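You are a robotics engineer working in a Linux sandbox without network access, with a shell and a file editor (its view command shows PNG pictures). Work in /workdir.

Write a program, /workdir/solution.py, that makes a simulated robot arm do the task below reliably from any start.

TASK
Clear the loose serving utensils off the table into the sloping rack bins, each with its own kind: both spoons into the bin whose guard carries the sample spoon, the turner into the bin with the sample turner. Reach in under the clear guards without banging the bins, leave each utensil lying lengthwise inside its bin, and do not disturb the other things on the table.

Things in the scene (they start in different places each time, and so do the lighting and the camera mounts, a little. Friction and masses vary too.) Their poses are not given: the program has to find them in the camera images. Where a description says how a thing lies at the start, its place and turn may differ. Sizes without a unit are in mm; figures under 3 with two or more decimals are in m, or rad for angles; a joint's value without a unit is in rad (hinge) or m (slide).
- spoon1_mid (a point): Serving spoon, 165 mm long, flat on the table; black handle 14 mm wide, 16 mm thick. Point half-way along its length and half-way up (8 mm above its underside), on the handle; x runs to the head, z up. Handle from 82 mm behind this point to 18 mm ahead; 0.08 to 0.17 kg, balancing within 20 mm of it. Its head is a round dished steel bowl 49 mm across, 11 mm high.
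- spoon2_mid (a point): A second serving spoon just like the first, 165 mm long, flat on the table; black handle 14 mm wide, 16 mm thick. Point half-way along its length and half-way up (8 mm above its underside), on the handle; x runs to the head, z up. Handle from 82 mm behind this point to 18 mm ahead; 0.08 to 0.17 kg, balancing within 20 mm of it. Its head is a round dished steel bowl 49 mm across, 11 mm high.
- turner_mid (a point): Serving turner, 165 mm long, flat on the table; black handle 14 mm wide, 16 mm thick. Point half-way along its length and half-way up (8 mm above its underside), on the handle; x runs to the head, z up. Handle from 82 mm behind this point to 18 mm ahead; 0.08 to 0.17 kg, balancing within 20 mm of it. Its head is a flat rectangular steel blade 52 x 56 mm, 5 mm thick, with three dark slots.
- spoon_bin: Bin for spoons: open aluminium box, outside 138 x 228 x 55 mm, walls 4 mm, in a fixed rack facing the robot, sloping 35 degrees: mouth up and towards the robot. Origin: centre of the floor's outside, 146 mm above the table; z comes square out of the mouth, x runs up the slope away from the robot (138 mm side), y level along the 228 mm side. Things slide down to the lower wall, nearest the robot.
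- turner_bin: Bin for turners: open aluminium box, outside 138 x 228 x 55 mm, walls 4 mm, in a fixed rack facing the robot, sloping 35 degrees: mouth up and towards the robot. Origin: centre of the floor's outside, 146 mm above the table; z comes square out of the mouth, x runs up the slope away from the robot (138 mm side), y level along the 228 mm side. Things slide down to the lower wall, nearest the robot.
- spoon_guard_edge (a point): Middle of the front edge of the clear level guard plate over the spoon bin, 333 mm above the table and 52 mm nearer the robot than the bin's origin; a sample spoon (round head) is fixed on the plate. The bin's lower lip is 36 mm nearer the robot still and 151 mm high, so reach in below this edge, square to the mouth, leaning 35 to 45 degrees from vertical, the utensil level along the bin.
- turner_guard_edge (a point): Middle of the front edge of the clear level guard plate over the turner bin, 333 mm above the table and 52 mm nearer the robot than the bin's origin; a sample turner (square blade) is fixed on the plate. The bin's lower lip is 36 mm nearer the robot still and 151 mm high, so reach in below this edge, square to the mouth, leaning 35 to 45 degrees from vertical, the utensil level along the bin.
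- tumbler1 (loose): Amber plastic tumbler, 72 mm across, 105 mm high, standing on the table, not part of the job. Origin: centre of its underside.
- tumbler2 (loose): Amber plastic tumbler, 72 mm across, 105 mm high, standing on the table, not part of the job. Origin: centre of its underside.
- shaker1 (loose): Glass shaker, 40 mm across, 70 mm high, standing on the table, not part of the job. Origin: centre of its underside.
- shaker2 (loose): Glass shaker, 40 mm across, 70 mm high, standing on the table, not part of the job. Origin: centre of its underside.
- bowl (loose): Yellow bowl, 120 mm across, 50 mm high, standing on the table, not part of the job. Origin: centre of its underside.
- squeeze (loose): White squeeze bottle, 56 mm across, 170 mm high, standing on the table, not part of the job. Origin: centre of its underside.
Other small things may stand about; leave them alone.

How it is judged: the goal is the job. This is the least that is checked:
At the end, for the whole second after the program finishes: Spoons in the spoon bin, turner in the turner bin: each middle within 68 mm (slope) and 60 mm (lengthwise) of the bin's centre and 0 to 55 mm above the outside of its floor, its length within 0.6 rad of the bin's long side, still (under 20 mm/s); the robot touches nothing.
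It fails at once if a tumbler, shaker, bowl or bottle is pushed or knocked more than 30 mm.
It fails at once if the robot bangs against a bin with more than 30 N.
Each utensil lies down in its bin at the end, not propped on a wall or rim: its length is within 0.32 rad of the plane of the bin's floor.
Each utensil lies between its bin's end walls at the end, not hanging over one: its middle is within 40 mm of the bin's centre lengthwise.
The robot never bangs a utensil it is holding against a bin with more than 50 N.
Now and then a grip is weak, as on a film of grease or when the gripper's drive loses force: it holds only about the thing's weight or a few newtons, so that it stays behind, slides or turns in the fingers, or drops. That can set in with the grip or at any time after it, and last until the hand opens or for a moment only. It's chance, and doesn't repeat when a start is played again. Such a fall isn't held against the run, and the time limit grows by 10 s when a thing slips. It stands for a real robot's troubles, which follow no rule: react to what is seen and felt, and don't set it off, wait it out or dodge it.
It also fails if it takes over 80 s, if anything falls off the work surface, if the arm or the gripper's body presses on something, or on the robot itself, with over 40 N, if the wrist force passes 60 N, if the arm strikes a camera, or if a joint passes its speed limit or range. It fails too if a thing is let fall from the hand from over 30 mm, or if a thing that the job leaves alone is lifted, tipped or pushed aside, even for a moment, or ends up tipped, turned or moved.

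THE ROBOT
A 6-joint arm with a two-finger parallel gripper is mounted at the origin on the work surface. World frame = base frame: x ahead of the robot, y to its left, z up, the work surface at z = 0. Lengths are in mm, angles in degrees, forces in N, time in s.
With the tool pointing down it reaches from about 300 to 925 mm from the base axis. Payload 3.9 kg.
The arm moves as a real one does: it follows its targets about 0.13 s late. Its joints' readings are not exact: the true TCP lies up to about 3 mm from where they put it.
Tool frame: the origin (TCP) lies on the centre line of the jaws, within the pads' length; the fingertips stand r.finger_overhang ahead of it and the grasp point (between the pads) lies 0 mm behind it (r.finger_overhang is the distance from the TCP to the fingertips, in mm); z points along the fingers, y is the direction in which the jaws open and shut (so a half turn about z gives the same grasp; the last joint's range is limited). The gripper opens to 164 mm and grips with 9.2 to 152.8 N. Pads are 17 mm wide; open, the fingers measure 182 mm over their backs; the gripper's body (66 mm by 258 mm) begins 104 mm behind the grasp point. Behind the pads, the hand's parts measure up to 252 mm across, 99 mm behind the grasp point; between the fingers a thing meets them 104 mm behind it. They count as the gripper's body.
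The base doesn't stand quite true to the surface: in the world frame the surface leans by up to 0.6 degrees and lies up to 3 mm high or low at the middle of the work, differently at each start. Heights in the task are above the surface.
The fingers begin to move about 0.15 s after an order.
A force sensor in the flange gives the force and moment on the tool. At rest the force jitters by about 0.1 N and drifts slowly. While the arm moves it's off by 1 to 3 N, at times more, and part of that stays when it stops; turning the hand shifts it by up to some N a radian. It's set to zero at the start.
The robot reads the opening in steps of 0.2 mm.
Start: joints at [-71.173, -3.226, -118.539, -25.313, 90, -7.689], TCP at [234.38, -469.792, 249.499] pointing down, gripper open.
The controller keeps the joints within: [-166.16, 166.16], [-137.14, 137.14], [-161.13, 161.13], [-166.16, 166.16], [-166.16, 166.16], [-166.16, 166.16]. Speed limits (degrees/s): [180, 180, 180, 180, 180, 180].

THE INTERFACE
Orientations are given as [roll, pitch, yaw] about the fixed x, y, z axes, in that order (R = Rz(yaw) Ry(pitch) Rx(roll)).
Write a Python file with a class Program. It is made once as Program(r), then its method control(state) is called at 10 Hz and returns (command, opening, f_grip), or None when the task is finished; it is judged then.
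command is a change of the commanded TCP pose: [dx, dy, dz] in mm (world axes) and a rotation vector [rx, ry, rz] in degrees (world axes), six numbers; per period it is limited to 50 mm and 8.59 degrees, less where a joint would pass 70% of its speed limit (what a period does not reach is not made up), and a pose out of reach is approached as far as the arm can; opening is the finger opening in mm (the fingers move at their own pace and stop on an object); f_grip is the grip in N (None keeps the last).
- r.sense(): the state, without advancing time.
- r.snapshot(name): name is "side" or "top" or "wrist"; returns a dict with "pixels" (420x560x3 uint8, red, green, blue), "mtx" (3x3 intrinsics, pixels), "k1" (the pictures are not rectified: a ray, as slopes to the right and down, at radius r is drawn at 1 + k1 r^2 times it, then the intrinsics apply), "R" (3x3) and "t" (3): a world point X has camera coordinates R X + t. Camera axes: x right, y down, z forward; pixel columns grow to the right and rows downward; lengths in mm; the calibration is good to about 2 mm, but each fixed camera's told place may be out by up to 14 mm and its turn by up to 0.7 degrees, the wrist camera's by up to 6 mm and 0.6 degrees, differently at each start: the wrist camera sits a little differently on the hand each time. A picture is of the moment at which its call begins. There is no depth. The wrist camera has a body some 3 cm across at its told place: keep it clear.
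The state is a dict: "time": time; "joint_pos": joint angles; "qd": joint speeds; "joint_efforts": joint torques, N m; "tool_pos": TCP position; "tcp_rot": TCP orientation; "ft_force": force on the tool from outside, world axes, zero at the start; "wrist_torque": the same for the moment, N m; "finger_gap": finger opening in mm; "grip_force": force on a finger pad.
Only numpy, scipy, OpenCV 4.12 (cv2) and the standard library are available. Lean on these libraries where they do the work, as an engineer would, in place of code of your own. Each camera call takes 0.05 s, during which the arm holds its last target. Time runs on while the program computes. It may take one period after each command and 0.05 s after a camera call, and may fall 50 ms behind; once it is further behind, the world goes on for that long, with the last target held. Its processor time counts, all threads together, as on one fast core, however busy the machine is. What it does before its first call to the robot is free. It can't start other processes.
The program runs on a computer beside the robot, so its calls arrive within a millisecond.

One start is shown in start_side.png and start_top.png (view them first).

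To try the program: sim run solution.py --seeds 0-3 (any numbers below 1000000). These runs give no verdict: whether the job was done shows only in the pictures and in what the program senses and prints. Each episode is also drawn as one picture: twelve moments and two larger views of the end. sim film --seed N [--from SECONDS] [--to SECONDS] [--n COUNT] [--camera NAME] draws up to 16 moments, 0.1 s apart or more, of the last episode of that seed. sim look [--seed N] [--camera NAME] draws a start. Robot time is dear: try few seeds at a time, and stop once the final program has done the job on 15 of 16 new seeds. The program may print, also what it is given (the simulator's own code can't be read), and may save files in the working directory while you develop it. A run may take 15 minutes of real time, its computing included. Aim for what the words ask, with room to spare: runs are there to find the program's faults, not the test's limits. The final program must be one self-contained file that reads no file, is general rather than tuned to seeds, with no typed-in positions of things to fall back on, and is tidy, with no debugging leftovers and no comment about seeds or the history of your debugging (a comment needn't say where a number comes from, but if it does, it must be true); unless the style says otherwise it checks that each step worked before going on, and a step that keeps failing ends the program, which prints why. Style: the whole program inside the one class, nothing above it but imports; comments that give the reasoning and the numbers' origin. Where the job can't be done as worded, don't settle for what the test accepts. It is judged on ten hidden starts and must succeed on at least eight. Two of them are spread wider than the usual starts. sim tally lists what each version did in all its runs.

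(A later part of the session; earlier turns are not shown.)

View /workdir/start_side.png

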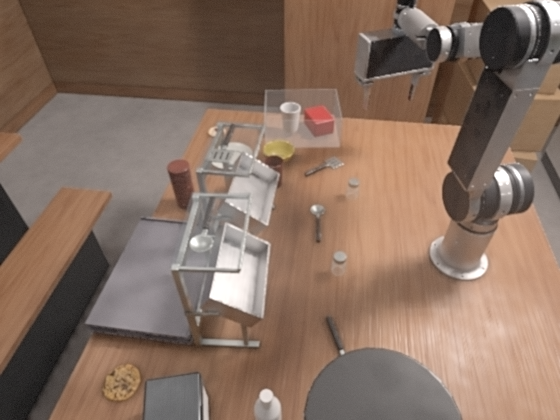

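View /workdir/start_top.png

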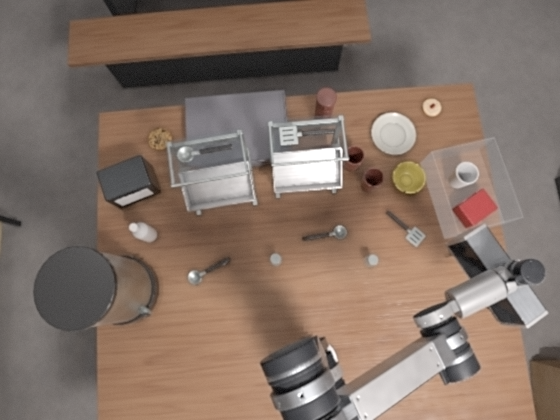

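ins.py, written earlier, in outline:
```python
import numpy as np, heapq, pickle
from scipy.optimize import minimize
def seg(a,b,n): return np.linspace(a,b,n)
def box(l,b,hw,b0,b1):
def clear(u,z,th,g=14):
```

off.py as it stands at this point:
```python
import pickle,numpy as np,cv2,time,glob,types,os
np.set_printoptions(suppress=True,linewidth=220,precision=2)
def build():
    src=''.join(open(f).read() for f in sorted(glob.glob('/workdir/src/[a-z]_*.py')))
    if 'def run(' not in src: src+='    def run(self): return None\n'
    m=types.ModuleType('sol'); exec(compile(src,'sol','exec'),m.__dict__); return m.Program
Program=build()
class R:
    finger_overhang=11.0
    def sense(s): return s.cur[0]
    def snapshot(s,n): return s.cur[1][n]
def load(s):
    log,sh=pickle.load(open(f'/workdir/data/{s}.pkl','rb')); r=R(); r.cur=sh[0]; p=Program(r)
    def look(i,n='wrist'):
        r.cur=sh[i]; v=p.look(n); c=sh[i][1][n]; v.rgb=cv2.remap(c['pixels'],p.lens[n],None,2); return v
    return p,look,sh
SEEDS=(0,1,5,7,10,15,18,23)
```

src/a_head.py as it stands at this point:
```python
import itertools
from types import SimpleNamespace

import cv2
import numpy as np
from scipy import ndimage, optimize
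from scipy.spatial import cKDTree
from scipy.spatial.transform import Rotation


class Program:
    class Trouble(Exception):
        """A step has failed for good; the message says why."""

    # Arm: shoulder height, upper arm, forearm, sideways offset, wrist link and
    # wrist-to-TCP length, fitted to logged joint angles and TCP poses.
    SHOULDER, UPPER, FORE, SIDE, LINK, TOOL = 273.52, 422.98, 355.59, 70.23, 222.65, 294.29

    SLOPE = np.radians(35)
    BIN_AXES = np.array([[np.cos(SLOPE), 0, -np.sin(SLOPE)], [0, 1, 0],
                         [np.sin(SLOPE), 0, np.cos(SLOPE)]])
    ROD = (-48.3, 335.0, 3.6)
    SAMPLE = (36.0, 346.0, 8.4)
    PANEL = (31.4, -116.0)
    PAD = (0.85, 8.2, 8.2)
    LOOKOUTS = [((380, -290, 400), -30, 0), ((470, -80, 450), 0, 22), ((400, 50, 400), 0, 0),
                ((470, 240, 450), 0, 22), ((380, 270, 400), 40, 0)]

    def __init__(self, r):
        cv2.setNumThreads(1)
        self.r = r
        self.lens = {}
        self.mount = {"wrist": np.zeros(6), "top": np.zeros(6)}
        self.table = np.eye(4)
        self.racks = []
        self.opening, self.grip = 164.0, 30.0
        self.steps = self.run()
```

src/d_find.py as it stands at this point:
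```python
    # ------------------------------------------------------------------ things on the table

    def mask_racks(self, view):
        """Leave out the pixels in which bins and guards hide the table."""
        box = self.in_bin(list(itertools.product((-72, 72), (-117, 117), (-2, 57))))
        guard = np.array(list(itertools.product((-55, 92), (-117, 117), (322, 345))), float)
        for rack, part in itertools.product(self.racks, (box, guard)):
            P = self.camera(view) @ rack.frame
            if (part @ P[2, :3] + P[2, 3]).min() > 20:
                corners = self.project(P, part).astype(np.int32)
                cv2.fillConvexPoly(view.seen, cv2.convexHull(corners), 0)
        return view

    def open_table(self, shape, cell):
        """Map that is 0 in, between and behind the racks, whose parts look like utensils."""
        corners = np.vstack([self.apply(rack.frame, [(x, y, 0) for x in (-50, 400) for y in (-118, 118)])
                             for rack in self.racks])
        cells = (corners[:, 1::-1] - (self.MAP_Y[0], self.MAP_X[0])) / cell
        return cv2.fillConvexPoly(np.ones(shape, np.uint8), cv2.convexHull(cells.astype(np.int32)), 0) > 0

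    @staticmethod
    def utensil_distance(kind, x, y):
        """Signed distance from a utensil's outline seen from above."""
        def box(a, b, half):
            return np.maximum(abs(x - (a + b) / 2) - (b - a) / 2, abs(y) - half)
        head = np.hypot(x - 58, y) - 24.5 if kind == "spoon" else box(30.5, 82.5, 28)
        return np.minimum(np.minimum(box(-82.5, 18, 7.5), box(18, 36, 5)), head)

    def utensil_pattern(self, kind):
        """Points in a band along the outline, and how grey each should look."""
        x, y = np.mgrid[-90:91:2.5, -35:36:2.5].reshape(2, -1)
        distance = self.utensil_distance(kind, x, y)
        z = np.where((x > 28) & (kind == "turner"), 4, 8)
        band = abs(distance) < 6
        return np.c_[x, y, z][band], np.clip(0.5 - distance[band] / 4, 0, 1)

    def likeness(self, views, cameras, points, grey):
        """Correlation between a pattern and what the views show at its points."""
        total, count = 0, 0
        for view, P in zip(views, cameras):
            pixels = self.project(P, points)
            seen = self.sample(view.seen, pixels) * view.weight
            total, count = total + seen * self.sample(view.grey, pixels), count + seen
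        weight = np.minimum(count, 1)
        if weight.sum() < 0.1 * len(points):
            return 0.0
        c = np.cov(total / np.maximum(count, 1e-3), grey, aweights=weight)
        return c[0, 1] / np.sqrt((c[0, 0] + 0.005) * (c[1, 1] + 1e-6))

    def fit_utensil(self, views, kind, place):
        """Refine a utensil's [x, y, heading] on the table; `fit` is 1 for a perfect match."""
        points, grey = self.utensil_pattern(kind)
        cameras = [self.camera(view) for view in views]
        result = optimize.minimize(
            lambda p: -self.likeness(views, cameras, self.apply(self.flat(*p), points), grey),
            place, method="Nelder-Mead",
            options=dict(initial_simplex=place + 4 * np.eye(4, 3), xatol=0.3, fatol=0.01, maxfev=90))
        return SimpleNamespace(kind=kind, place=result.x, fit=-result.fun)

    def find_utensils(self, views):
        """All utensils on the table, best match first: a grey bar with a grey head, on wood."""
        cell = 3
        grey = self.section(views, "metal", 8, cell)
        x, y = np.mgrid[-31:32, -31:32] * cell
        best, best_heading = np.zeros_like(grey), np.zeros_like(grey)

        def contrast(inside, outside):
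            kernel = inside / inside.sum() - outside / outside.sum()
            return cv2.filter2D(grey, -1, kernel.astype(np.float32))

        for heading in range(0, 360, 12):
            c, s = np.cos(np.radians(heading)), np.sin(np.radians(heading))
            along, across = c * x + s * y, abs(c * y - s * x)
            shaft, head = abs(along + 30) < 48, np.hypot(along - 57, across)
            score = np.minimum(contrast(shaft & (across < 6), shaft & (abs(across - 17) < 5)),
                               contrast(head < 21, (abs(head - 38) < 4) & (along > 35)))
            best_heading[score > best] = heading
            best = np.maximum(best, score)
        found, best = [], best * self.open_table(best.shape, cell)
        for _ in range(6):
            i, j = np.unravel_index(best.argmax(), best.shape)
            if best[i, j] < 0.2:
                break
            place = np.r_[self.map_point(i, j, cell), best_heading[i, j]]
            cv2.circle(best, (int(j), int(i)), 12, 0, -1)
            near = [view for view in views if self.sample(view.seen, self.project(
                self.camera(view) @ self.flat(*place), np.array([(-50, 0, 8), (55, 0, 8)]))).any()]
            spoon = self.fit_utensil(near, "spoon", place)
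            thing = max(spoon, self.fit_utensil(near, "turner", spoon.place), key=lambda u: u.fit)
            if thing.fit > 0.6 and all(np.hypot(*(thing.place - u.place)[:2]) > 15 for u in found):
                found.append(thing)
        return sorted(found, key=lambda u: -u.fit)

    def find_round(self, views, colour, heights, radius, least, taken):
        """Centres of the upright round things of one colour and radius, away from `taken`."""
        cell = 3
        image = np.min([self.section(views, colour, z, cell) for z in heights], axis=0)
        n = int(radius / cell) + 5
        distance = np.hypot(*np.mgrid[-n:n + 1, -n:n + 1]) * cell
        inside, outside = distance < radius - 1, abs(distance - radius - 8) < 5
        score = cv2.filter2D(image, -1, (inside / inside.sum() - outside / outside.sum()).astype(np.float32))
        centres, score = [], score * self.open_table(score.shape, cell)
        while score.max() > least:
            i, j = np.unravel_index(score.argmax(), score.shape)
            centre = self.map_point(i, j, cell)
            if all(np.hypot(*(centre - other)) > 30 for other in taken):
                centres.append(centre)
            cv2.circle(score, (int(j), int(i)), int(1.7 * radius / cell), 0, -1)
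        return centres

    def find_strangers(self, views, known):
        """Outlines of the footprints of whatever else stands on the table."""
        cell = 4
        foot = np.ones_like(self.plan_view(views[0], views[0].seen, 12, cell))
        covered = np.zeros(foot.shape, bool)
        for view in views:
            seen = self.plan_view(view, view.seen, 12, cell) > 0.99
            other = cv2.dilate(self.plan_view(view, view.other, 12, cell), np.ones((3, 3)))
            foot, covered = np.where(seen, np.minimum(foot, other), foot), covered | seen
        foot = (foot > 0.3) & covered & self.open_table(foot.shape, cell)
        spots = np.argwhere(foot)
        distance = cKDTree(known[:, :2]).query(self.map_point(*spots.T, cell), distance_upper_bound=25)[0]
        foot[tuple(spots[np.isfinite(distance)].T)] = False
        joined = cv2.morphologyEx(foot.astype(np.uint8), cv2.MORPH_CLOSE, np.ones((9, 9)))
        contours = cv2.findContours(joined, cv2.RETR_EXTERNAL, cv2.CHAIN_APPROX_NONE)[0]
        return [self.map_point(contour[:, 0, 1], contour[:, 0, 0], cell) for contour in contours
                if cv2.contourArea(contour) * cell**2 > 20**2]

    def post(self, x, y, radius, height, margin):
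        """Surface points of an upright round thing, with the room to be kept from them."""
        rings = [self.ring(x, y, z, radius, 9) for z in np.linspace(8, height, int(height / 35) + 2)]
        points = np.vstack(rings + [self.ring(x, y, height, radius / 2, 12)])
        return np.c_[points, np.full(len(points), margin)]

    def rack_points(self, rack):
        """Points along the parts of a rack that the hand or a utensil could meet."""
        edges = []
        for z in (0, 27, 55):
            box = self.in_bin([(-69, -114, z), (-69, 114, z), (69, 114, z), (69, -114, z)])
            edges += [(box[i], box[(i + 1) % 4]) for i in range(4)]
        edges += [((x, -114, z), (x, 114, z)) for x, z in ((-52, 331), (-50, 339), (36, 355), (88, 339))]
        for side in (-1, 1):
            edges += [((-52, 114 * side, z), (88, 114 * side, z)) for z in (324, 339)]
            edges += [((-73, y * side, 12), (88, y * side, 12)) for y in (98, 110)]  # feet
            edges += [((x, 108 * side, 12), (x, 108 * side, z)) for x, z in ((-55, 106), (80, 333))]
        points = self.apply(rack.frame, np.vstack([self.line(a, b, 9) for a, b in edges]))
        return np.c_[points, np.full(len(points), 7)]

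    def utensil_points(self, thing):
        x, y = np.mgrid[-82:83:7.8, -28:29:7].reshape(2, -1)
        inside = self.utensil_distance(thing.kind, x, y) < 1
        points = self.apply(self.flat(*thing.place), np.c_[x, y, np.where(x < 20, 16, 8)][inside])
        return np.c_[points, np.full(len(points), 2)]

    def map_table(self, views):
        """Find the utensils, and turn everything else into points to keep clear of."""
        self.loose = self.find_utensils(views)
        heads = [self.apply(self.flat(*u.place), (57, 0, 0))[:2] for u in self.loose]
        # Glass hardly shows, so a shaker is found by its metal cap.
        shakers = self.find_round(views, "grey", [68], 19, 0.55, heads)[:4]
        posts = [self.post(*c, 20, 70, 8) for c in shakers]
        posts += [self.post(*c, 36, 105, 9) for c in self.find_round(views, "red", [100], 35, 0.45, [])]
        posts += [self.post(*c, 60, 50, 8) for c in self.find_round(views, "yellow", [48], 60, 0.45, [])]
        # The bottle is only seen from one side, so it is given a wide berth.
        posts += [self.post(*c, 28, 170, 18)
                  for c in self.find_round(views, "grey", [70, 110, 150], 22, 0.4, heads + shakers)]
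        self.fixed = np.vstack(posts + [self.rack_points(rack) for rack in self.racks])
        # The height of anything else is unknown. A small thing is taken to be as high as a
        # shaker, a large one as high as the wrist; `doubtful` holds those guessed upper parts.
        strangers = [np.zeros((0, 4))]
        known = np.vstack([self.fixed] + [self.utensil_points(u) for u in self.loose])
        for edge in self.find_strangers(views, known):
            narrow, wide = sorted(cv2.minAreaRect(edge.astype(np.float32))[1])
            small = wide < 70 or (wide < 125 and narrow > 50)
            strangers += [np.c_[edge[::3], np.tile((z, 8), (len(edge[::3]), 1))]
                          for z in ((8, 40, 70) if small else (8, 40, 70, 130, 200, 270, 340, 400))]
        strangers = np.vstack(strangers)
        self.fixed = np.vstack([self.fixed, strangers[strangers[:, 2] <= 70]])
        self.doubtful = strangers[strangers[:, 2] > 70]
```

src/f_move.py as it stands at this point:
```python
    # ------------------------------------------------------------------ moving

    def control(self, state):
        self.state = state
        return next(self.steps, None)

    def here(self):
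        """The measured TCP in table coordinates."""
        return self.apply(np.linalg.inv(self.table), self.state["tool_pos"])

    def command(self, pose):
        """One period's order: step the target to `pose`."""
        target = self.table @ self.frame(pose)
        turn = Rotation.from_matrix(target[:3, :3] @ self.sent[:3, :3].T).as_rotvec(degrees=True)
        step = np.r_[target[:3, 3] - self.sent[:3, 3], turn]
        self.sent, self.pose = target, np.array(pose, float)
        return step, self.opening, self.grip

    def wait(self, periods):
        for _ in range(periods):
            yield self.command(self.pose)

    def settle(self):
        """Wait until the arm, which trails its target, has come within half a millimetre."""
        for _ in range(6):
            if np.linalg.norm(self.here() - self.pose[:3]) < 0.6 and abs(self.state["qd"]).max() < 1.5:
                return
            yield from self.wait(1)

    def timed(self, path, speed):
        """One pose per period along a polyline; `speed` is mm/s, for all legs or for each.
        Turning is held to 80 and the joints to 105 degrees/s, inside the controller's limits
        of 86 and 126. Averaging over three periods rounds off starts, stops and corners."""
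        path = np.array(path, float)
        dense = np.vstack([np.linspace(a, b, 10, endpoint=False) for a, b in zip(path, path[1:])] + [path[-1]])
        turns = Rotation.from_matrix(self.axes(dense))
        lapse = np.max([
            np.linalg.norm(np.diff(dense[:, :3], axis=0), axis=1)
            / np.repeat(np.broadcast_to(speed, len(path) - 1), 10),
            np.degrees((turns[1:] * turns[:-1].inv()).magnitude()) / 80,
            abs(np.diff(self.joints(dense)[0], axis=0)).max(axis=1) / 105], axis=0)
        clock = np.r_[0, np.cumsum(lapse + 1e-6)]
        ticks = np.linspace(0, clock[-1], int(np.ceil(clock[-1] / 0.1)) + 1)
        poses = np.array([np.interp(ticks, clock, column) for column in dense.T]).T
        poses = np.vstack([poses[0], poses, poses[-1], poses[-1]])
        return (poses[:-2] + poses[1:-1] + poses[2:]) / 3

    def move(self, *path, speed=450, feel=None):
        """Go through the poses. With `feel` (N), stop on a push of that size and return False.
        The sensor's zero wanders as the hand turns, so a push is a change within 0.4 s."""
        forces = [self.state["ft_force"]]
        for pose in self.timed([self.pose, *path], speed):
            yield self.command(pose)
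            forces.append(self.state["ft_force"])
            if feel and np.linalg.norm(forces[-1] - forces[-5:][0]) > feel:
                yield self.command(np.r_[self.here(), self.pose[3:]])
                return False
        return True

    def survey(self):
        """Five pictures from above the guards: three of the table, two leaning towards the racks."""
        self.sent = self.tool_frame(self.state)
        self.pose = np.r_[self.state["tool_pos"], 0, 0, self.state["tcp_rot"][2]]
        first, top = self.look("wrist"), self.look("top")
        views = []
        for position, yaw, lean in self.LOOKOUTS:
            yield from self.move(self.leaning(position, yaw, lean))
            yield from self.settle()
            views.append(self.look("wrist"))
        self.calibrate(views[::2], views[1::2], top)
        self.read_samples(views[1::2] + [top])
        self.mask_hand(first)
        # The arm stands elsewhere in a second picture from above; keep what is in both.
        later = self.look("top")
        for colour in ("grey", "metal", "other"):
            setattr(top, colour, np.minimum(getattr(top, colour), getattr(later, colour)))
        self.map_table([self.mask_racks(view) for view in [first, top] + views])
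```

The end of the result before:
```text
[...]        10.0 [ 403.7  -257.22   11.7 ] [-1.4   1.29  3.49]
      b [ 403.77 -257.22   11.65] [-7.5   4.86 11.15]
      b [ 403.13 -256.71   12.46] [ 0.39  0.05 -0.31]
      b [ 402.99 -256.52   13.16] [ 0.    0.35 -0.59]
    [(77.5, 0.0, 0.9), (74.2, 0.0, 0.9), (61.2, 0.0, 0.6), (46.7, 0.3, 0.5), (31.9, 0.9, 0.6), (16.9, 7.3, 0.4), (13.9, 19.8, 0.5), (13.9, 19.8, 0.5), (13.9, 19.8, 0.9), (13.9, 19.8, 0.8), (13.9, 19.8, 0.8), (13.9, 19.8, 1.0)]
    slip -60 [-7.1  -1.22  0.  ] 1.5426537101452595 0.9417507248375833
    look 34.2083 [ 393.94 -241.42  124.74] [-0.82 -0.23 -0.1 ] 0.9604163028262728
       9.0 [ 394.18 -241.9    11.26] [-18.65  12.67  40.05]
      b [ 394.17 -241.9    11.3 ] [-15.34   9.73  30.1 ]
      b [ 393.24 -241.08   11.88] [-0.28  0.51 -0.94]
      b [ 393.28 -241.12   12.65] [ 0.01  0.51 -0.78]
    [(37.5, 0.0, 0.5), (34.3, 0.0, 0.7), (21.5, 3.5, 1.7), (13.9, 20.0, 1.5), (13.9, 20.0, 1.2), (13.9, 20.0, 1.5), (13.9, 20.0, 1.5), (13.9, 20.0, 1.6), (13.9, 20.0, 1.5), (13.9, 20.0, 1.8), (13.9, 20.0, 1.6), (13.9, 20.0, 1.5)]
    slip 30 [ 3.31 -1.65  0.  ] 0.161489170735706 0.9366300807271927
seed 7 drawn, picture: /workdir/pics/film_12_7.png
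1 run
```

```bash
cd /workdir; cat > ins2.py <<'E'
from ins import *
def ev(path,g=14):
    for a,b in zip(path,path[1:]):
        Q=np.linspace(a,b,12);C=np.array([clear(*q,g) for q in Q]);J=np.array([[j3(*q,X)[0] for X in (600,625,650)] for q in Q])
        print(np.round(b,1),'guard,bin,utensil',C.min(0).round(1),'end',C[-1].round(1),'j3',J.max(0).round(),'j4',np.round(j3(*b,640)[1:]))
R=(*Bn(-25.5,31),56.5);R2=(*Bn(-26.5,35),56.5)
P=[(-150,262,8),(-85,255,22),(-60,238,40),(-48,215,53),(-49,186,56.5),R]
ev(P);ev(P,22);ev([P[-2],R2],22)
E
python3 ins2.py
```

```text
[-85 255  22] guard,bin,utensil [35.6 86.3 79.6] end [35.6 86.3 79.6] j3 [143. 140. 136.] j4 [233. 444.]
[-60 238  40] guard,bin,utensil [29.1 64.7 54.4] end [29.1 64.7 54.4] j3 [155. 151. 147.] j4 [214. 320.]
[-48 215  53] guard,bin,utensil [23.2 53.2 42.1] end [23.2 53.2 42.1] j3 [157. 152. 148.] j4 [216. 214.]
[-49.  186.   56.5] guard,bin,utensil [13.9 32.6 22.5] end [13.9 32.6 22.5] j3 [154. 150. 146.] j4 [215. 163.]
[-38.7 156.8  56.5] guard,bin,utensil [ 4.9 11.5  4.2] end [ 8.7 11.5  4.2] j3 [151. 147. 144.] j4 [226. 134.]
[-85 255  22] guard,bin,utensil [35.6 85.3 79.6] end [35.6 85.3 79.6] j3 [143. 140. 136.] j4 [233. 444.]
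[-60 238  40] guard,bin,utensil [29.1 62.2 54.4] end [29.1 62.2 54.4] j3 [155. 151. 147.] j4 [214. 320.]
[-48 215  53] guard,bin,utensil [23.2 50.4 42.1] end [23.2 50.4 42.1] j3 [157. 152. 148.] j4 [216. 214.]
[-49.  186.   56.5] guard,bin,utensil [13.9 28.6 22.5] end [13.9 28.6 22.5] j3 [154. 150. 146.] j4 [215. 163.]
[-38.7 156.8  56.5] guard,bin,utensil [4.9 7.5 4.2] end [8.7 7.5 4.2] j3 [151. 147. 144.] j4 [226. 134.]
[-41.8 159.5  56.5] guard,bin,utensil [5.8 8.  8.2] end [8.6 8.  8.2] j3 [151. 147. 144.] j4 [223. 136.]
```

```bash
cd /workdir; cat >> ins2.py <<'E'
print()
P=[(-150,262,8),(-78,255,22),(-52,238,40),(-44,215,53),(-52,192,56.5),(-55,172,56.5),(-39.5,156.5,56.5)]
ev(P);ev(P[-3:],22)
E
python3 ins2.py | tail -8
cd src; cat > e_plan.py <<'E'
    # ------------------------------------------------------------------ planning

    def hand_boxes(self, opening):
        """The hand as boxes (low corner, high corner) in the tool frame. Widths are as told;
        the body's depth and the fingers' thickness were read off the fixed cameras' pictures."""
        half = opening / 2
        boxes = [((-33, -129, -237), (33, 129, -99)),  # body and finger rail
                 ((-42, -42, -380), (42, 42, -237)),  # wrist
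                 ((52, -3, -244), (96, 41, -200)),  # camera, with its 6 mm of doubt
                 ((-22, -half - 46, -99), (22, half + 46, -86))]  # finger carriages
        for x, thick, back, front in ((10, 8, -35, self.r.finger_overhang), (18, 12, -86, -35)):
            boxes += [((-x, half, back), (x, half + thick, front)), ((-x, -half - thick, back), (x, -half, front))]
        return np.array(boxes, float)

    @staticmethod
    def utensil_boxes(kind, slide=0.0):
        """A utensil as boxes in its own frame, lengthened by how far it may slide."""
        heads = [(31, 83, 28)] if kind == "turner" else [(33, 83, 14), (38, 78, 21), (45, 71, 25)]
        return np.array([((a - slide, -half, 0), (b + slide, half, 16))
                         for a, b, half in [(-83, 35, 7)] + heads], float)

    @staticmethod
    def room(R, origins, boxes, points):
        """For each placement of the boxes: the room left beyond the points' own margins (mm),
        counted up to 20."""
        reach = np.linalg.norm(abs(boxes).max(axis=(0, 1))) + 40
        points = points[(abs(points[:, :3] - origins.clip(origins.min(0), origins.max(0)).mean(0))
                         < np.ptp(origins, axis=0) + reach).all(axis=1)].astype(np.float32)
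        local = (points[:, :3] - origins[:, None].astype(np.float32)) @ R.astype(np.float32)
        low, high = boxes.min(axis=(0, 1)) - 40, boxes.max(axis=(0, 1)) + 40
        near = np.ones(local.shape[:2], bool)
        for axis in range(3):
            near &= (local[..., axis] > low[axis]) & (local[..., axis] < high[axis])
        which, point = np.nonzero(near)
        local = local[which, point, None]
        outside = np.maximum(np.maximum(boxes[:, 0] - local, local - boxes[:, 1]), 0)
        result = np.full(len(origins), 20.0)
        np.minimum.at(result, which, np.sqrt((outside**2).sum(axis=2).min(axis=1)) - points[point, 3])
        return result

    def obstacles(self, but=None):
        return np.vstack([self.fixed, self.doubtful] + [self.utensil_points(u) for u in self.loose if u is not but])

    def reachable(self, poses):
        """Inside the joints' ranges with some degrees to spare, and with the housing of joint 4
        (about 105 mm across) clear of the base and of small things on the table."""
        q, joint4 = self.joints(poses)
        return ((abs(q) < (160, 130, 157, 160, 160, 161)).all(axis=1) & (q[:, 2] < -15)
                & (joint4[:, 2] > 130) & (np.hypot(joint4[:, 0], joint4[:, 1]) > 160))

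    def pose_room(self, poses, opening, points, held=None):
        """Room around the hand, and around the utensil in it, at each pose; -99 if out of reach."""
        poses = np.atleast_2d(poses)
        R = self.axes(poses)
        room = self.room(R, poses[:, :3], self.hand_boxes(opening), points)
        if held:
            room = np.minimum(room, self.room(R @ held.seat[:3, :3], poses[:, :3] + R @ held.seat[:3, 3],
                                              self.utensil_boxes(held.kind), points))
        return np.where(self.reachable(poses), room, -99)

    def route(self, start, goal, opening, points, held=None):
        """The quickest of a family of paths (straight, up and over, backing out first) that
        keeps 12 mm of extra room, or as much as its ends allow. None if there is none."""
        def raised(pose, z, back=0):
            return np.r_[pose[0] - back, pose[1], max(pose[2], z), pose[3:]]

        def duration(path):
            steps = np.diff(path, axis=0)
            return np.maximum(np.linalg.norm(steps[:, :3], axis=1) / 450,
                              np.linalg.norm(steps[:, 3:], axis=1) / 80).sum() + 0.05 * len(path)

        heights = (130, 200, 270, 400)
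        exits = [[]] + [[raised(start, z)] for z in heights if z > start[2]]
        exits += [[raised(start, 0, 70), raised(start, z, 70)] for z in (130, 270)]
        exits += [[raised(start, z), raised(start, z, 110)] for z in (130, 270)]
        entries = [[]] + [[raised(goal, z)] for z in heights if z > goal[2]]
        entries += [[raised(goal, z, 110), raised(goal, z)] for z in (130, 270)]
        paths = sorted((np.array([start, *a, *b, goal]) for a in exits for b in entries), key=duration)
        at_start, at_goal = self.pose_room([start, goal], opening, points, held)
        legs = {}

        def leg_is_free(a, b):
            key = (*a, *b)
            if key not in legs:
                n = int(max(np.linalg.norm((b - a)[:3]) / 22, np.linalg.norm((b - a)[3:]) / 8)) + 2
                poses = np.linspace(a, b, n)
                wanted = np.full(n, 12.0)
                for end, room in ((start, at_start), (goal, at_goal)):
                    away = np.linalg.norm(poses[:, :2] - end[:2], axis=1) + abs(poses[:, 5] - end[5])
                    wanted = np.minimum(wanted, min(room, 0) - 1 + away / 8)
                legs[key] = (self.pose_room(poses, opening, points, held) >= wanted).all()
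            return legs[key]

        if at_goal < -6:
            return None
        return next((path[1:] for path in paths if all(map(leg_is_free, path, path[1:]))), None)

    def grip_pose(self, place, hold):
        """Where the hand stands to take a utensil lying at `place`; fingertips 4 mm off the table."""
        x, y, _ = self.apply(self.flat(*place), (hold.along, 0, 0))
        bearing = np.degrees(np.arctan2(y, x)) - 9
        yaw = bearing + self.wrap(place[2] + hold.twist + hold.flip - bearing)
        lean = np.radians(abs(hold.lean))
        z = 4 + self.r.finger_overhang * np.cos(lean) + 8.5 * np.sin(lean)
        return self.leaning((x, y, z), yaw, hold.lean, yaw)

    def hover(self, pose):
        return np.r_[pose[:3] - 55 * self.axes(pose)[0, :, 2], pose[3:]]

    def seated(self, thing, hold, pose):
        """The utensil once the jaws have shut and turned it square to them."""
        place = (*self.apply(self.flat(*pose[:2], pose[5] + hold.flip), (-hold.along, 0, 0))[:2], pose[5] + hold.flip)
        return SimpleNamespace(kind=thing.kind, seat=np.linalg.inv(self.frame(pose)) @ self.flat(*place))

    def holds(self, thing, leans):
        """Ways to take a utensil that touch nothing else, best first, with their cost in seconds.

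        The hand's body is 258 mm long across the handle and low enough to hit a bin, so it often
        can't stand square. It may then stand askew by `twist`: shutting jaws swing the handle
        round (tried up to 60 degrees; it slid under 9 mm). It may also lean along the handle."""
        points, options = self.obstacles(but=thing), []
        for twist in (0, -15, 15, -30, 30, -45, 45, -60, 60):
            a = np.radians(abs(twist))
            opening = (14 + 17 * np.sin(a) + 14 - 4 * np.sin(a)) / np.cos(a)  # handle, pad, play
            # The leading finger has to come down behind the head, which starts at 30 mm.
            first = min(2, 25 - (opening / 2 + 8) * np.sin(a) - 10 * np.cos(a))
            group = [SimpleNamespace(along=along, twist=twist, flip=flip, lean=lean, opening=opening)
                     for along in (first, first - 14, first - 28, first - 42) if along > -55
                     for flip in (0, 180) for lean in leans]
            poses = np.array([self.grip_pose(thing.place, hold) for hold in group])
            room = self.pose_room(poses, opening, points)
            for hold, pose, spare in zip(group, poses, room):
                # A grip far from the balance point turns easily; a flip hides the head from the camera.
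                hold.cost = (abs(twist) / 40 + abs(hold.along) / 18 + abs(hold.lean) / 25 + hold.flip / 250
                             + abs(pose[5] - self.pose[5]) / 130 + abs(abs(pose[5]) - 90) / 130
                             + max(0, 10 - spare) / 5)
                if spare >= 0:
                    options.append(hold)
        for hold in sorted(options, key=lambda hold: hold.cost):
            if self.hold_room(thing, hold, points) >= 0:
                yield hold

    def hold_room(self, thing, hold, points):
        """Least room while the hand comes down and while the utensil swings round."""
        pose = self.grip_pose(thing.place, hold)
        room = self.pose_room(np.linspace(pose, self.hover(pose), 4), hold.opening, points).min()
        if hold.twist:
            frames = np.array([self.flat(*pose[:2], heading) @ self.rigid(shift=(-hold.along, 0, 0))
                               for heading in thing.place[2] + np.linspace(0, hold.twist, 9)])
            swing = self.room(frames[:, :3, :3], frames[:, :3, 3],
                              self.utensil_boxes(thing.kind, abs(hold.twist) / 6), points)
            room = min(room, swing[1:].min() - min(swing[0], 0))
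        return room

    def entry_path(self, rack, held, side, depth=0.0):
        """Poses from in front of a bin to the release, the utensil level and centred in it."""
        yaw = rack.heading + 90 * side
        middle = held.seat[0, 3] * side
        path = np.array(self.ENTRY, float)
        path[-1] += (path[-2] - path[-1]) * depth / np.linalg.norm(path[-2] - path[-1])
        return np.array([self.leaning(self.apply(rack.frame, (x, -middle, z)), yaw, lean, rack.heading)
                         for x, z, lean in path])

    def way_to_bin(self, start, held, points):
        """Which way round to present the utensil, and the route there; None if blocked."""
        rack = next(rack for rack in self.racks if rack.kind == held.kind)
        for side in sorted((-1, 1), key=lambda side: abs(90 * side - start[5])):
            path = self.route(start, self.entry_path(rack, held, side)[0], 14, points, held)
            if path is not None:
                return rack, side, path
        return None

    def way_to_open_table(self, start, pose, held, points):
        """A route to the nearest spot where a utensil, taken at `pose`, can be put down again
        and then be gripped squarely. Returns the route and the pose for letting go, or None."""
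        goals = []
        for turn, dx, dy in itertools.product((0, -25, 25, -50, 50), (0, -25, -50, -80, -120, -170),
                                              (0, -30, 30, -70, 70, -130, 130)):
            tilt = self.flat(0, 0, turn)[:2, :2] @ pose[3:5]
            goals.append((np.hypot(dx, dy) + abs(turn), np.r_[pose[:3] + (dx, dy, 1), tilt, pose[5] + turn]))
        goals = np.array([goal for _, goal in sorted(goals, key=lambda goal: goal[0])])
        lift = start - pose
        for batch in np.array_split(goals, 7):
            middles = batch[:, :3] + self.axes(batch) @ held.seat[:3, 3]
            square = np.c_[middles[:, :2], np.tile((15, 0, 0), (len(batch), 1)), batch[:, 5]]
            room = np.minimum(self.pose_room(batch, 30, points, held), self.pose_room(square, 30, points) - 4)
            for goal in batch[room >= 4]:
                path = self.route(start, goal + (0, 0, lift[2], 0, 0, 0), 14, points, held)
                if path is not None and self.pose_room(self.hover(goal), 30, points)[0] >= 0:
                    return path, goal
        return None

    def choose(self):
        """The next utensil, the hold on it and the route there. A leaning hold can't pass the
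        guard, so it only serves, as a last choice, to move a utensil into the open."""
        for leans in ((0,), (-12, 12, -22, 22, -32, 32)):
            choices = []
            for thing in self.loose:
                points = self.obstacles(but=thing)
                for hold in itertools.islice(self.holds(thing, leans), 6):
                    pose = self.grip_pose(thing.place, hold)
                    held = self.seated(thing, hold, pose)
                    if (self.way_to_open_table(pose + (0, 0, 12, 0, 0, 0), pose, held, points) if hold.lean
                            else self.way_to_bin(pose + (0, 0, 25, 0, 0, 0), held, points)):
                        choices.append((hold.cost, thing, hold, pose))
                        break
            for _, thing, hold, pose in sorted(choices, key=lambda choice: choice[0]):
                path = self.route(self.pose, self.hover(pose), hold.opening, self.obstacles())
                if path is not None:
                    return thing, hold, path
        if len(self.doubtful):
            self.doubtful = self.doubtful[:0]
            return self.choose()
        raise self.Trouble("no utensil can be reached without touching something else")

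E
python3 - <<'E'
s=open('a_head.py').read()
s=s.replace("\n    def __init__","""    ENTRY = [(-150, 262, 8), (-78, 255, 22), (-52, 238, 40), (-44, 215, 53), (-52, 192, 56.5),
             (-55, 172, 56.5), (-39.5, 156.5, 56.5)]

    def __init__""")
open('a_head.py','w').write(s)
E
cat > ../t9.py <<'E'
from off import *
def scene(s):
    p,look,sh=load(f'sv{s}')
    V=[look(i) for i in range(6)];top=look(0,'top');top2=look(5,'top')
    par,good=p.calibrate([V[1],V[3],V[5]],[V[2],V[4]],top);p.read_samples([V[2],V[4],top])
    p.mask_hand(V[0]);[setattr(top,k,np.minimum(getattr(top,k),getattr(top2,k))) for k in ('grey','metal','other')]
    p.map_table([p.mask_racks(v) for v in V+[top]]);p.pose=p.leaning(*p.LOOKOUTS[-1]);return p
if __name__=='__main__':
  for s in SEEDS:
    p=scene(s);print(s,len(p.fixed),len(p.doubtful))
    while p.loose:
        t=time.time()
        try: th,h,path=p.choose()
        except p.Trouble as e: print('  FAIL',[u.place for u in p.loose]);break
        print('  ',th.kind,th.place.round(),{k:round(float(v),1) for k,v in vars(h).items()},len(path),len(p.doubtful),round(time.time()-t,2))
        p.loose.remove(th);r=[r for r in p.racks if r.kind==th.kind][0];p.pose=p.entry_path(r,p.seated(th,h,p.grip_pose(th.place,h)),1)[0]
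E
cd ..; sed -i 's/self.loose.remove(th)/XX/' t9.py; sed -i 's/p.loose.remove(th)/p.loose=[u for u in p.loose if u is not th]/' t9.py; python3 t9.py
```

```text
[-78 255  22] guard,bin,utensil [33.  85.4 73. ] end [33.  85.4 73. ] j3 [142. 139. 135.] j4 [240. 444.]
[-52 238  40] guard,bin,utensil [24.  56.8 46.9] end [24.  56.8 46.9] j3 [154. 150. 146.] j4 [222. 320.]
[-44 215  53] guard,bin,utensil [20.  49.3 38.1] end [20.  49.3 38.1] j3 [155. 151. 147.] j4 [220. 214.]
[-52.  192.   56.5] guard,bin,utensil [19.5 36.  23.5] end [19.7 36.  23.5] j3 [154. 150. 146.] j4 [212. 169.]
[-55.  172.   56.5] guard,bin,utensil [15.  17.6  9.6] end [15.6 17.6  9.6] j3 [152. 148. 144.] j4 [209. 149.]
[-39.5 156.5  56.5] guard,bin,utensil [ 9.  10.8  4.4] end [ 9.4 10.8  4.4] j3 [150. 147. 143.] j4 [225. 133.]
[-55.  172.   56.5] guard,bin,utensil [15.  13.6  9.6] end [15.6 13.6  9.6] j3 [152. 148. 144.] j4 [209. 149.]
[-39.5 156.5  56.5] guard,bin,utensil [9.  6.8 4.4] end [9.4 6.8 4.4] j3 [150. 147. 143.] j4 [225. 133.]
0 3076 1280
   spoon [452.  53. 103.] {'along': 2.0, 'twist': 30.0, 'flip': 0.0, 'lean': 0.0, 'opening': 39.8, 'cost': 1.9} 1 1280 0.12
   spoon [471. 329. 101.] {'along': -20.9, 'twist': 60.0, 'flip': 0.0, 'lean': 0.0, 'opening': 78.5, 'cost': 4.2} 3 1280 0.09
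  FAIL [array([ 595.02, -322.28,   40.75])]
1 3389 1395
   spoon [411. 172.  67.] {'along': 2.0, 'twist': -15.0, 'flip': 0.0, 'lean': 0.0, 'opening': 32.5, 'cost': 0.9} 1 1395 0.17
   spoon [ 515. -276.   12.] {'along': 2.0, 'twist': 0.0, 'flip': 0.0, 'lean': 0.0, 'opening': 28.0, 'cost': 1.3} 3 1395 0.13
   turner [478. -55. 147.] {'along': 2.0, 'twist': 30.0, 'flip': 180.0, 'lean': 0.0, 'opening': 39.8, 'cost': 3.0} 3 1395 0.07
5 3416 1320
   spoon [ 425. -280.  327.] {'along': 2.0, 'twist': 0.0, 'flip': 0.0, 'lean': 0.0, 'opening': 28.0, 'cost': 1.1} 1 1320 0.14
   spoon [403. 357. 118.] {'along': 2.0, 'twist': -30.0, 'flip': 0.0, 'lean': 0.0, 'opening': 39.8, 'cost': 2.0} 2 1320 0.08
   turner [ 478. -128.  151.] {'along': 2.0, 'twist': 15.0, 'flip': 180.0, 'lean': 0.0, 'opening': 32.5, 'cost': 2.6} 2 1320 0.08
7 3105 1240
   turner [373. 276. 290.] {'along': 2.0, 'twist': 0.0, 'flip': 0.0, 'lean': 0.0, 'opening': 28.0, 'cost': 1.1} 1 1240 0.07
   spoon [ 379. -241.  122.] {'along': 2.0, 'twist': -15.0, 'flip': 0.0, 'lean': 0.0, 'opening': 32.5, 'cost': 0.8} 3 1240 0.06
   spoon [ 554. -165.  169.] {'along': 2.0, 'twist': 0.0, 'flip': 180.0, 'lean': 32.0, 'opening': 28.0, 'cost': 3.8} 3 1240 0.19
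10 3257 1225
   turner [ 450. -227.  284.] {'along': -12.0, 'twist': -15.0, 'flip': 0.0, 'lean': 0.0, 'opening': 32.5, 'cost': 2.4} 1 1225 0.13
   spoon [491. 219. 232.] {'along': 2.0, 'twist': -15.0, 'flip': 180.0, 'lean': 22.0, 'opening': 32.5, 'cost': 2.9} 2 1225 0.35
   spoon [523.  29.  87.] {'along': -34.9, 'twist': 60.0, 'flip': 0.0, 'lean': -22.0, 'opening': 78.5, 'cost': 5.2} 3 1225 0.13
15 3153 1350
   turner [331. 293. 293.] {'along': 2.0, 'twist': 0.0, 'flip': 0.0, 'lean': 0.0, 'opening': 28.0, 'cost': 1.1} 1 1350 0.08
   spoon [ 481. -213.  238.] {'along': 2.0, 'twist': -30.0, 'flip': 180.0, 'lean': 0.0, 'opening': 39.8, 'cost': 2.5} 3 1350 0.1
   spoon [520.  22.  93.] {'along': -20.9, 'twist': 60.0, 'flip': 0.0, 'lean': -32.0, 'opening': 78.5, 'cost': 5.0} 2 1350 0.2
18 2891 1265
   spoon [ 484. -377.   18.] {'along': -6.3, 'twist': 45.0, 'flip': 0.0, 'lean': 0.0, 'opening': 52.6, 'cost': 1.9} 1 1265 0.19
   turner [487. 275.  63.] {'along': -6.3, 'twist': -45.0, 'flip': 0.0, 'lean': 0.0, 'opening': 52.6, 'cost': 2.9} 3 1265 0.12
   spoon [476. -20.  83.] {'along': -48.9, 'twist': -60.0, 'flip': 0.0, 'lean': 0.0, 'opening': 78.5, 'cost': 5.3} 3 1265 0.06
23 3229 1445
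   spoon [395. 186. 228.] {'along': 2.0, 'twist': 0.0, 'flip': 180.0, 'lean': 0.0, 'opening': 28.0, 'cost': 1.2} 1 1445 0.07
   spoon [ 503. -162.   92.] {'along': -40.0, 'twist': -15.0, 'flip': 0.0, 'lean': 32.0, 'opening': 32.5, 'cost': 4.5} 2 1445 0.32
   turner [ 561. -347.   77.] {'along': 2.0, 'twist': -15.0, 'flip': 0.0, 'lean': 22.0, 'opening': 32.5, 'cost': 3.4} 3 0 0.26
```

```bash
cd /workdir/src; python3 - <<'E'
s=open('d_find.py').read()
s=s.replace('''from them."""
        rings =''','''from them.
        Heights are known better than places, so 5 mm is room enough above it."""
        height += 5 - margin
        rings =''')
open('d_find.py','w').write(s)
s=open('a_head.py').read()
s=s.replace('''    # Arm:''','''    class Slip(Exception):
        """The utensil has left the fingers."""

    # Arm:''').replace("        self.racks = []\n","        self.racks, self.held = [], None\n        self.deadline = 80.0\n")
open('a_head.py','w').write(s)
s=open('f_move.py').read()
a=s.index("    def move(");b=s.index("    def survey")
s=s[:a]+'''    def move(self, *path, speed=450, feel=15):
        """Go through the poses; on a push of `feel` newtons back off and return False.
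        The sensor's zero wanders as the hand turns, so a push is a change within 0.3 s."""
        forces, trail = [self.state["ft_force"]], [self.pose]
        for pose in self.timed([self.pose, *path], speed):
            yield self.command(pose)
            forces.append(self.state["ft_force"])
            trail.append(pose)
            if np.linalg.norm(forces[-1] - forces[-4:][0]) > feel:
                for back in trail[-2:-5:-1]:
                    yield self.command(back)
                return False
            if np.linalg.norm(np.array(trail[-5:])[:, :3] - self.here(), axis=1).min() > 35:
                raise self.Trouble("the arm does not follow its path")
            self.check_held()
        return True

    def go(self, *path, speed=450):
        """A move on which nothing should be met."""
        if not (yield from self.move(*path, speed=speed)):
            raise self.Trouble(f"the hand met something unseen near {self.here().round()}")

    def check_held(self):
        """The jaws keep pressing, so they fall shut when the 14 mm handle goes."""
        if self.held and self.state["finger_gap"] < 6:
            self.held = None
            raise self.Slip

    def jaws(self, opening, grip):
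        """Open or shut the jaws, and wait until they are there or press on something."""
        self.opening, self.grip = opening, grip
        for _ in range(15):
            gap = self.state["finger_gap"]
            yield from self.wait(1)
            still = abs(self.state["finger_gap"] - gap) < 0.3
            if abs(self.state["finger_gap"] - opening) < 1 or (
                    opening < gap and still and self.state["grip_force"] > 0.5 * grip):
                return

'''+s[b:]
s=s.replace("yield from self.move(self.leaning(position, yaw, lean))","yield from self.go(self.leaning(position, yaw, lean))")
open('f_move.py','w').write(s)
E
cat > g_task.py <<'E'
    # ------------------------------------------------------------------ handling

    def measure_seat(self, held, slides, swings):
        """How far the held utensil has slid along itself (mm) or swung about the jaws' axis
        (degrees), by trying each. Returns the best seat, its swing, and the match."""
        view = self.mask_racks(self.look("wrist"))
        points, grey = self.utensil_pattern(held.kind)
        P, pad = self.camera(view, view.tool), np.array([0, 0, held.seat[2, 3] - 8])
        results = []
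        for slide, swing in itertools.product(slides, swings):
            seat = (self.rigid((0, np.radians(swing), 0), pad) @ self.rigid(shift=-pad)
                    @ held.seat @ self.rigid(shift=(slide, 0, 0)))
            fit = self.likeness([view], [P], self.apply(seat, points), grey)
            results.append((fit - 0.05 * (swing != 0), seat, swing))
        fit, seat, swing = max(results, key=lambda result: result[0])
        return seat, swing, fit

    def take(self, thing, hold, path):
        """Look again from close by, come down and grip. False if that has to be planned anew."""
        self.opening = hold.opening
        yield from self.go(*path)
        yield from self.settle()
        seen = self.fit_utensil([self.mask_racks(self.look("wrist"))], thing.kind, thing.place)
        self.note("look", thing.kind, seen.place - thing.place, seen.fit, vars(hold))
        if seen.fit < 0.6 or abs(seen.place - thing.place).max() > 12:
            yield from self.search()
            return False
        thing.place = seen.place
        if self.hold_room(thing, hold, self.obstacles(but=thing)) < -3:
            return False
        pose = self.grip_pose(thing.place, hold)
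        # The table is very stiff (23 N per mm), so the last millimetres are crept.
        near = pose + (self.hover(pose) - pose) * 0.1
        if not (yield from self.move(near + (self.hover(pose) - pose) * 0.5, near, pose,
                                     speed=(150, 150, 25), feel=6)):
            if self.here()[2] > pose[2] + 6:  # a finger has come down on top of something
                yield from self.go(self.hover(pose), speed=150)
                return False
            yield from self.go(np.r_[pose[:2], self.here()[2] + 2, pose[3:]])
        yield from self.jaws(0, 20)
        self.grip = self.GRIP
        held = self.seated(thing, hold, pose)
        seat0 = held.seat
        held.seat, _, fit = self.measure_seat(held, np.arange(-20, 21, 2), [0])
        self.note("grip", self.state["finger_gap"], held.seat[:3, 3] - seat0[:3, 3], fit)
        lying = self.frame(pose) @ held.seat
        thing.place = np.r_[lying[:2, 3], np.degrees(np.arctan2(lying[1, 0], lying[0, 0]))]
        if not 11 < self.state["finger_gap"] < 18:
            yield from self.let_go(hold.opening)
            return False
        self.held = held
        self.loose = [u for u in self.loose if u is not thing]
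        return True

    def let_go(self, opening):
        """Release a utensil that lies on the table, and back off."""
        self.held = None
        yield from self.jaws(opening, 20)
        yield from self.go(self.hover(self.pose), speed=200)

    def leave(self):
        """Let go of the held utensil on the table, noting where it lies."""
        lying = self.frame(self.pose) @ self.held.seat
        place = np.r_[lying[:2, 3], np.degrees(np.arctan2(lying[1, 0], lying[0, 0]))]
        self.loose.append(SimpleNamespace(kind=self.held.kind, place=place))
        yield from self.let_go(30)

    def shift(self):
        """Move a utensil that is held with a leaning hand into the open."""
        start = self.pose + (0, 0, 12, 0, 0, 0)
        way = self.way_to_open_table(start, self.pose, self.held, self.obstacles())
        if way:
            yield from self.go(start, *way[0], speed=[80] + [250] * len(way[0]))
            yield from self.move(way[1], speed=40, feel=6)
        yield from self.leave()

    def lay_down(self, seat, swing):
        """Put down a utensil that has swung in the fingers: land its low end, then, gripping
        lightly, lower the hand on an arc about that end so that it comes to lie flat."""
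        points, hanging = self.obstacles(), SimpleNamespace(kind=self.held.kind, seat=seat)
        ends = self.apply(seat, [(-82.5, 0, 8), (82.5, 0, 8)])
        low = ends[ends[:, 2].argmax()]
        length, ahead = np.hypot(low[0], low[2] - 7), self.axes(np.r_[0, 0, 0, 0, 0, self.pose[5]])[0, :, 0]
        arc = [np.r_[-np.sign(swing) * ahead[:2] * length * (np.cos(a) - 1), length * np.sin(a), 0, 0, 0]
               for a in np.linspace(np.radians(abs(swing)), 0, 5)]
        arc = np.array([arc[0] + (0, 0, 25, 0, 0, 0)] + arc)
        for dx, dy in sorted(itertools.product(range(-60, -241, -30), range(-240, 241, 40)), key=lambda d: np.hypot(*d)):
            poses = np.r_[self.pose[:2] + (dx, dy), 17, 0, 0, self.pose[5]] + arc
            if self.pose_room(np.vstack([poses, poses * (1, 1, 0, 1, 1, 1) + (0, 0, 17, 0, 0, 0)]),
                              40, points, self.held).min() >= 10:
                path = self.route(self.pose, poses[0], 14, points, hanging)
                if path is not None:
                    break
        else:
            raise self.Trouble("there is no room to put down a utensil that has turned in the fingers")
        yield from self.go(*path, speed=300)
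        self.grip = 10
        yield from self.move(*poses[1:], speed=70, feel=20)
        if self.pose[2] > 30:
            raise self.Trouble("a utensil that turned in the fingers will not lie down")
        yield from self.leave()

    def refine_rack(self, rack):
        """Fit the rack again from inside its mouth, where the arm's own errors are the ones
        that will hold at the release."""
        view, model = self.look("wrist"), self.rack_outline()
        P = self.camera(view) @ rack.frame

        def change(p):
            return self.rigid((0, 0, np.radians(p[3])), p[:3])

        p, good = self.fit_outlines(np.zeros(4), np.zeros(4), np.array([2.5, 2.5, 2.5, 0.3]),
                                    lambda p: [(view, P @ change(p), model, True)], (8, 5, 3))
        self.note("rack", p, good)
        if good[0] >= 20 and abs(p[:3]).max() < 7:
            rack.frame, rack.heading = rack.frame @ change(p), rack.heading + p[3]

    def stow(self):
        """Carry the held utensil to its bin and leave it there. False if it was put down instead."""
        held, start = self.held, self.pose + (0, 0, 25, 0, 0, 0)
        way = self.way_to_bin(start, held, self.obstacles())
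        if way is None:
            yield from self.shift()
            return False
        rack, side, path = way
        yield from self.go(start, *path, speed=[120] + [450] * len(path))
        yield from self.settle()
        seat, swing, fit = self.measure_seat(held, [0], np.arange(-88, 89, 4))
        self.note("seat", swing, fit, self.state["finger_gap"], self.state["grip_force"])
        if abs(swing) > 10:
            self.deadline = 90.0
            yield from self.lay_down(seat, swing)
            return False
        # A second spoon is let go a little sooner, as the first lies under it.
        early = 4.0 if held.kind not in self.stowed or held.kind == "turner" else 8.0
        early -= 4.0
        entry = self.entry_path(rack, held, side, early)
        way_out = entry[:1]
        try:
            way_out = entry[3::-1]
            yield from self.go(*entry[1:5], speed=170)
            yield from self.settle()
            self.refine_rack(rack)
            entry = self.entry_path(rack, held, side, early)
            way_out = entry[-2::-1]
            done = yield from self.move(*entry[5:], speed=(70, 35), feel=6)
            yield from self.settle()
            self.check_held()
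            self.note("in", done, self.state["finger_gap"])
            if np.linalg.norm(self.pose[:3] - entry[-1, :3]) > 16:
                yield from self.go(*entry[4::-1], speed=120)
                yield from self.lay_down(*self.measure_seat(held, [0], np.arange(-88, 89, 4))[:2])
                return False
        except self.Slip:
            self.opening = 14
            yield from self.go(*[pose for pose in way_out if pose[2] > self.pose[2]], entry[0], speed=170)
            raise
        self.held = None
        f0 = self.state["ft_force"]
        yield from self.jaws(22, 20)
        yield from self.wait(2)
        self.note("open", self.state["ft_force"] - f0)
        self.look("wrist")
        yield from self.go(*way_out, speed=[70, 120] + [250] * (len(way_out) - 2))
        self.look("wrist")
        self.stowed.append(held.kind)
        return True

    # ------------------------------------------------------------------ the job

    def search(self):
        """Find the utensils again, from as many lookouts as it takes to see all that are left."""
        self.opening, views = 60, []
        lookouts = [self.leaning(*lookout) for lookout in self.LOOKOUTS]
        while lookouts:
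            lookouts.sort(key=lambda pose: np.linalg.norm(pose[:2] - self.pose[:2]) + 8 * np.hypot(*pose[3:5]))
            goal = lookouts.pop(0)
            path = self.route(self.pose, goal, 60, self.obstacles())
            yield from self.go(*(path if path is not None else [np.r_[self.pose[:2], 400, self.pose[3:]], goal]))
            yield from self.settle()
            views.append(self.mask_racks(self.look("wrist")))
            self.loose = self.find_utensils(views)
            if len(self.loose) + len(self.stowed) >= 3:
                return

    def note(self, *a):
        print(round(self.state["time"], 1), *a)

    def run(self):
        try:
            self.stowed = []
            yield from self.survey()
            for attempt in range(12):
                if not self.loose:
                    break
                thing, hold, path = self.choose()
                try:
                    if (yield from self.take(thing, hold, path)):
                        yield from (self.shift() if hold.lean else self.stow())
                except self.Slip:
                    self.note("SLIP", self.pose)
                    yield from self.search()
            self.note("done", self.stowed)
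        except self.Trouble as trouble:
            print("Stopped:", trouble)
E
sed -i 's/^    LOOKOUTS = /    GRIP = 60\n    LOOKOUTS = /' a_head.py
cat > ../mk.sh <<'E'
#!/bin/bash
# solution.py = the program; dev.py = the same plus recording of every picture and state
cd /workdir; cat src/[a-z]_*.py > solution.py
cat solution.py devtail.py > dev.py
E
cat > ../devtail.py <<'E'


import pickle, time
np.set_printoptions(suppress=True, precision=2, linewidth=200)
_Base = Program
class _Rec:
    def __init__(s, r): s.r, s.shots, s.finger_overhang = r, [], r.finger_overhang
    def sense(s):
        s.st = s.r.sense(); return s.st
    def snapshot(s, n):
        c = s.r.snapshot(n); s.shots.append((s.st, {n: c})); return c
class Program(_Base):
    def __init__(s, r):
        super().__init__(_Rec(r)); s.log = []
    def control(s, st):
        c = super().control(st); s.log.append((st, s.pose.copy(), s.opening, s.grip, s.held is not None))
        if c is None:
            for n in ('top', 'side'): s.r.sense(); s.r.snapshot(n)
            pickle.dump((s.log, s.r.shots), open('data/r_%d.pkl' % time.time_ns(), 'wb'))
        return c
E
cat > ../rn.sh <<'E'
#!/bin/bash
cd /workdir; f=$1; shift
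for s in "$@"; do sim run $f --seeds $s | grep -v '^1 run'; ls data/r_*.pkl >/dev/null 2>&1 && mv data/r_*.pkl data/run$s.pkl; done; true
E
cd ..; chmod +x *.sh; ./mk.sh; python3 t9.py | grep -c FAIL; ./rn.sh dev.py 1
```

```text
1
seed 1: stopped at 23.79 s: the arm or the gripper's body pressed on something with over 40 N (gripper body/arm wrist3 on spoon_unit_c13) (23.79 s, 1.77 s of it while the program computed)
  peaks (forces smoothed over 0.04 s; joint_speed as a share of its limit): {'wrist_N': 45.23, 'joint_speed': 0.58}
  printed:
    9.8 look spoon [-1.04  0.71  0.51] 0.922786244230686 {'along': 2, 'twist': -15, 'flip': 0, 'lean': 0, 'opening': np.float64(32.47107255308692), 'cost': np.float64(0.8707264957264957)}
    11.1 grip 13.888 [2. 0. 0.] 0.943514017918729
    11.6 SLIP [410.49 174.66  74.35   0.     0.    52.05]
    17.1 look spoon [-0.74  0.47  0.41] 0.9225766859829556 {'along': 2, 'twist': 0, 'flip': 0, 'lean': 0, 'opening': np.float64(28.0), 'cost': np.float64(0.8034188034188035)}
    18.3 grip 13.888 [0. 0. 0.] 0.9309436996264998
    20.4 seat 0 0.8675315048885468 13.453999999999999 59.99687075614929
    22.7 rack [-0.46 -0.52 -0.9   0.09] [np.int64(62)]
seed 1 drawn, picture: /workdir/pics/film_13_1.png
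```

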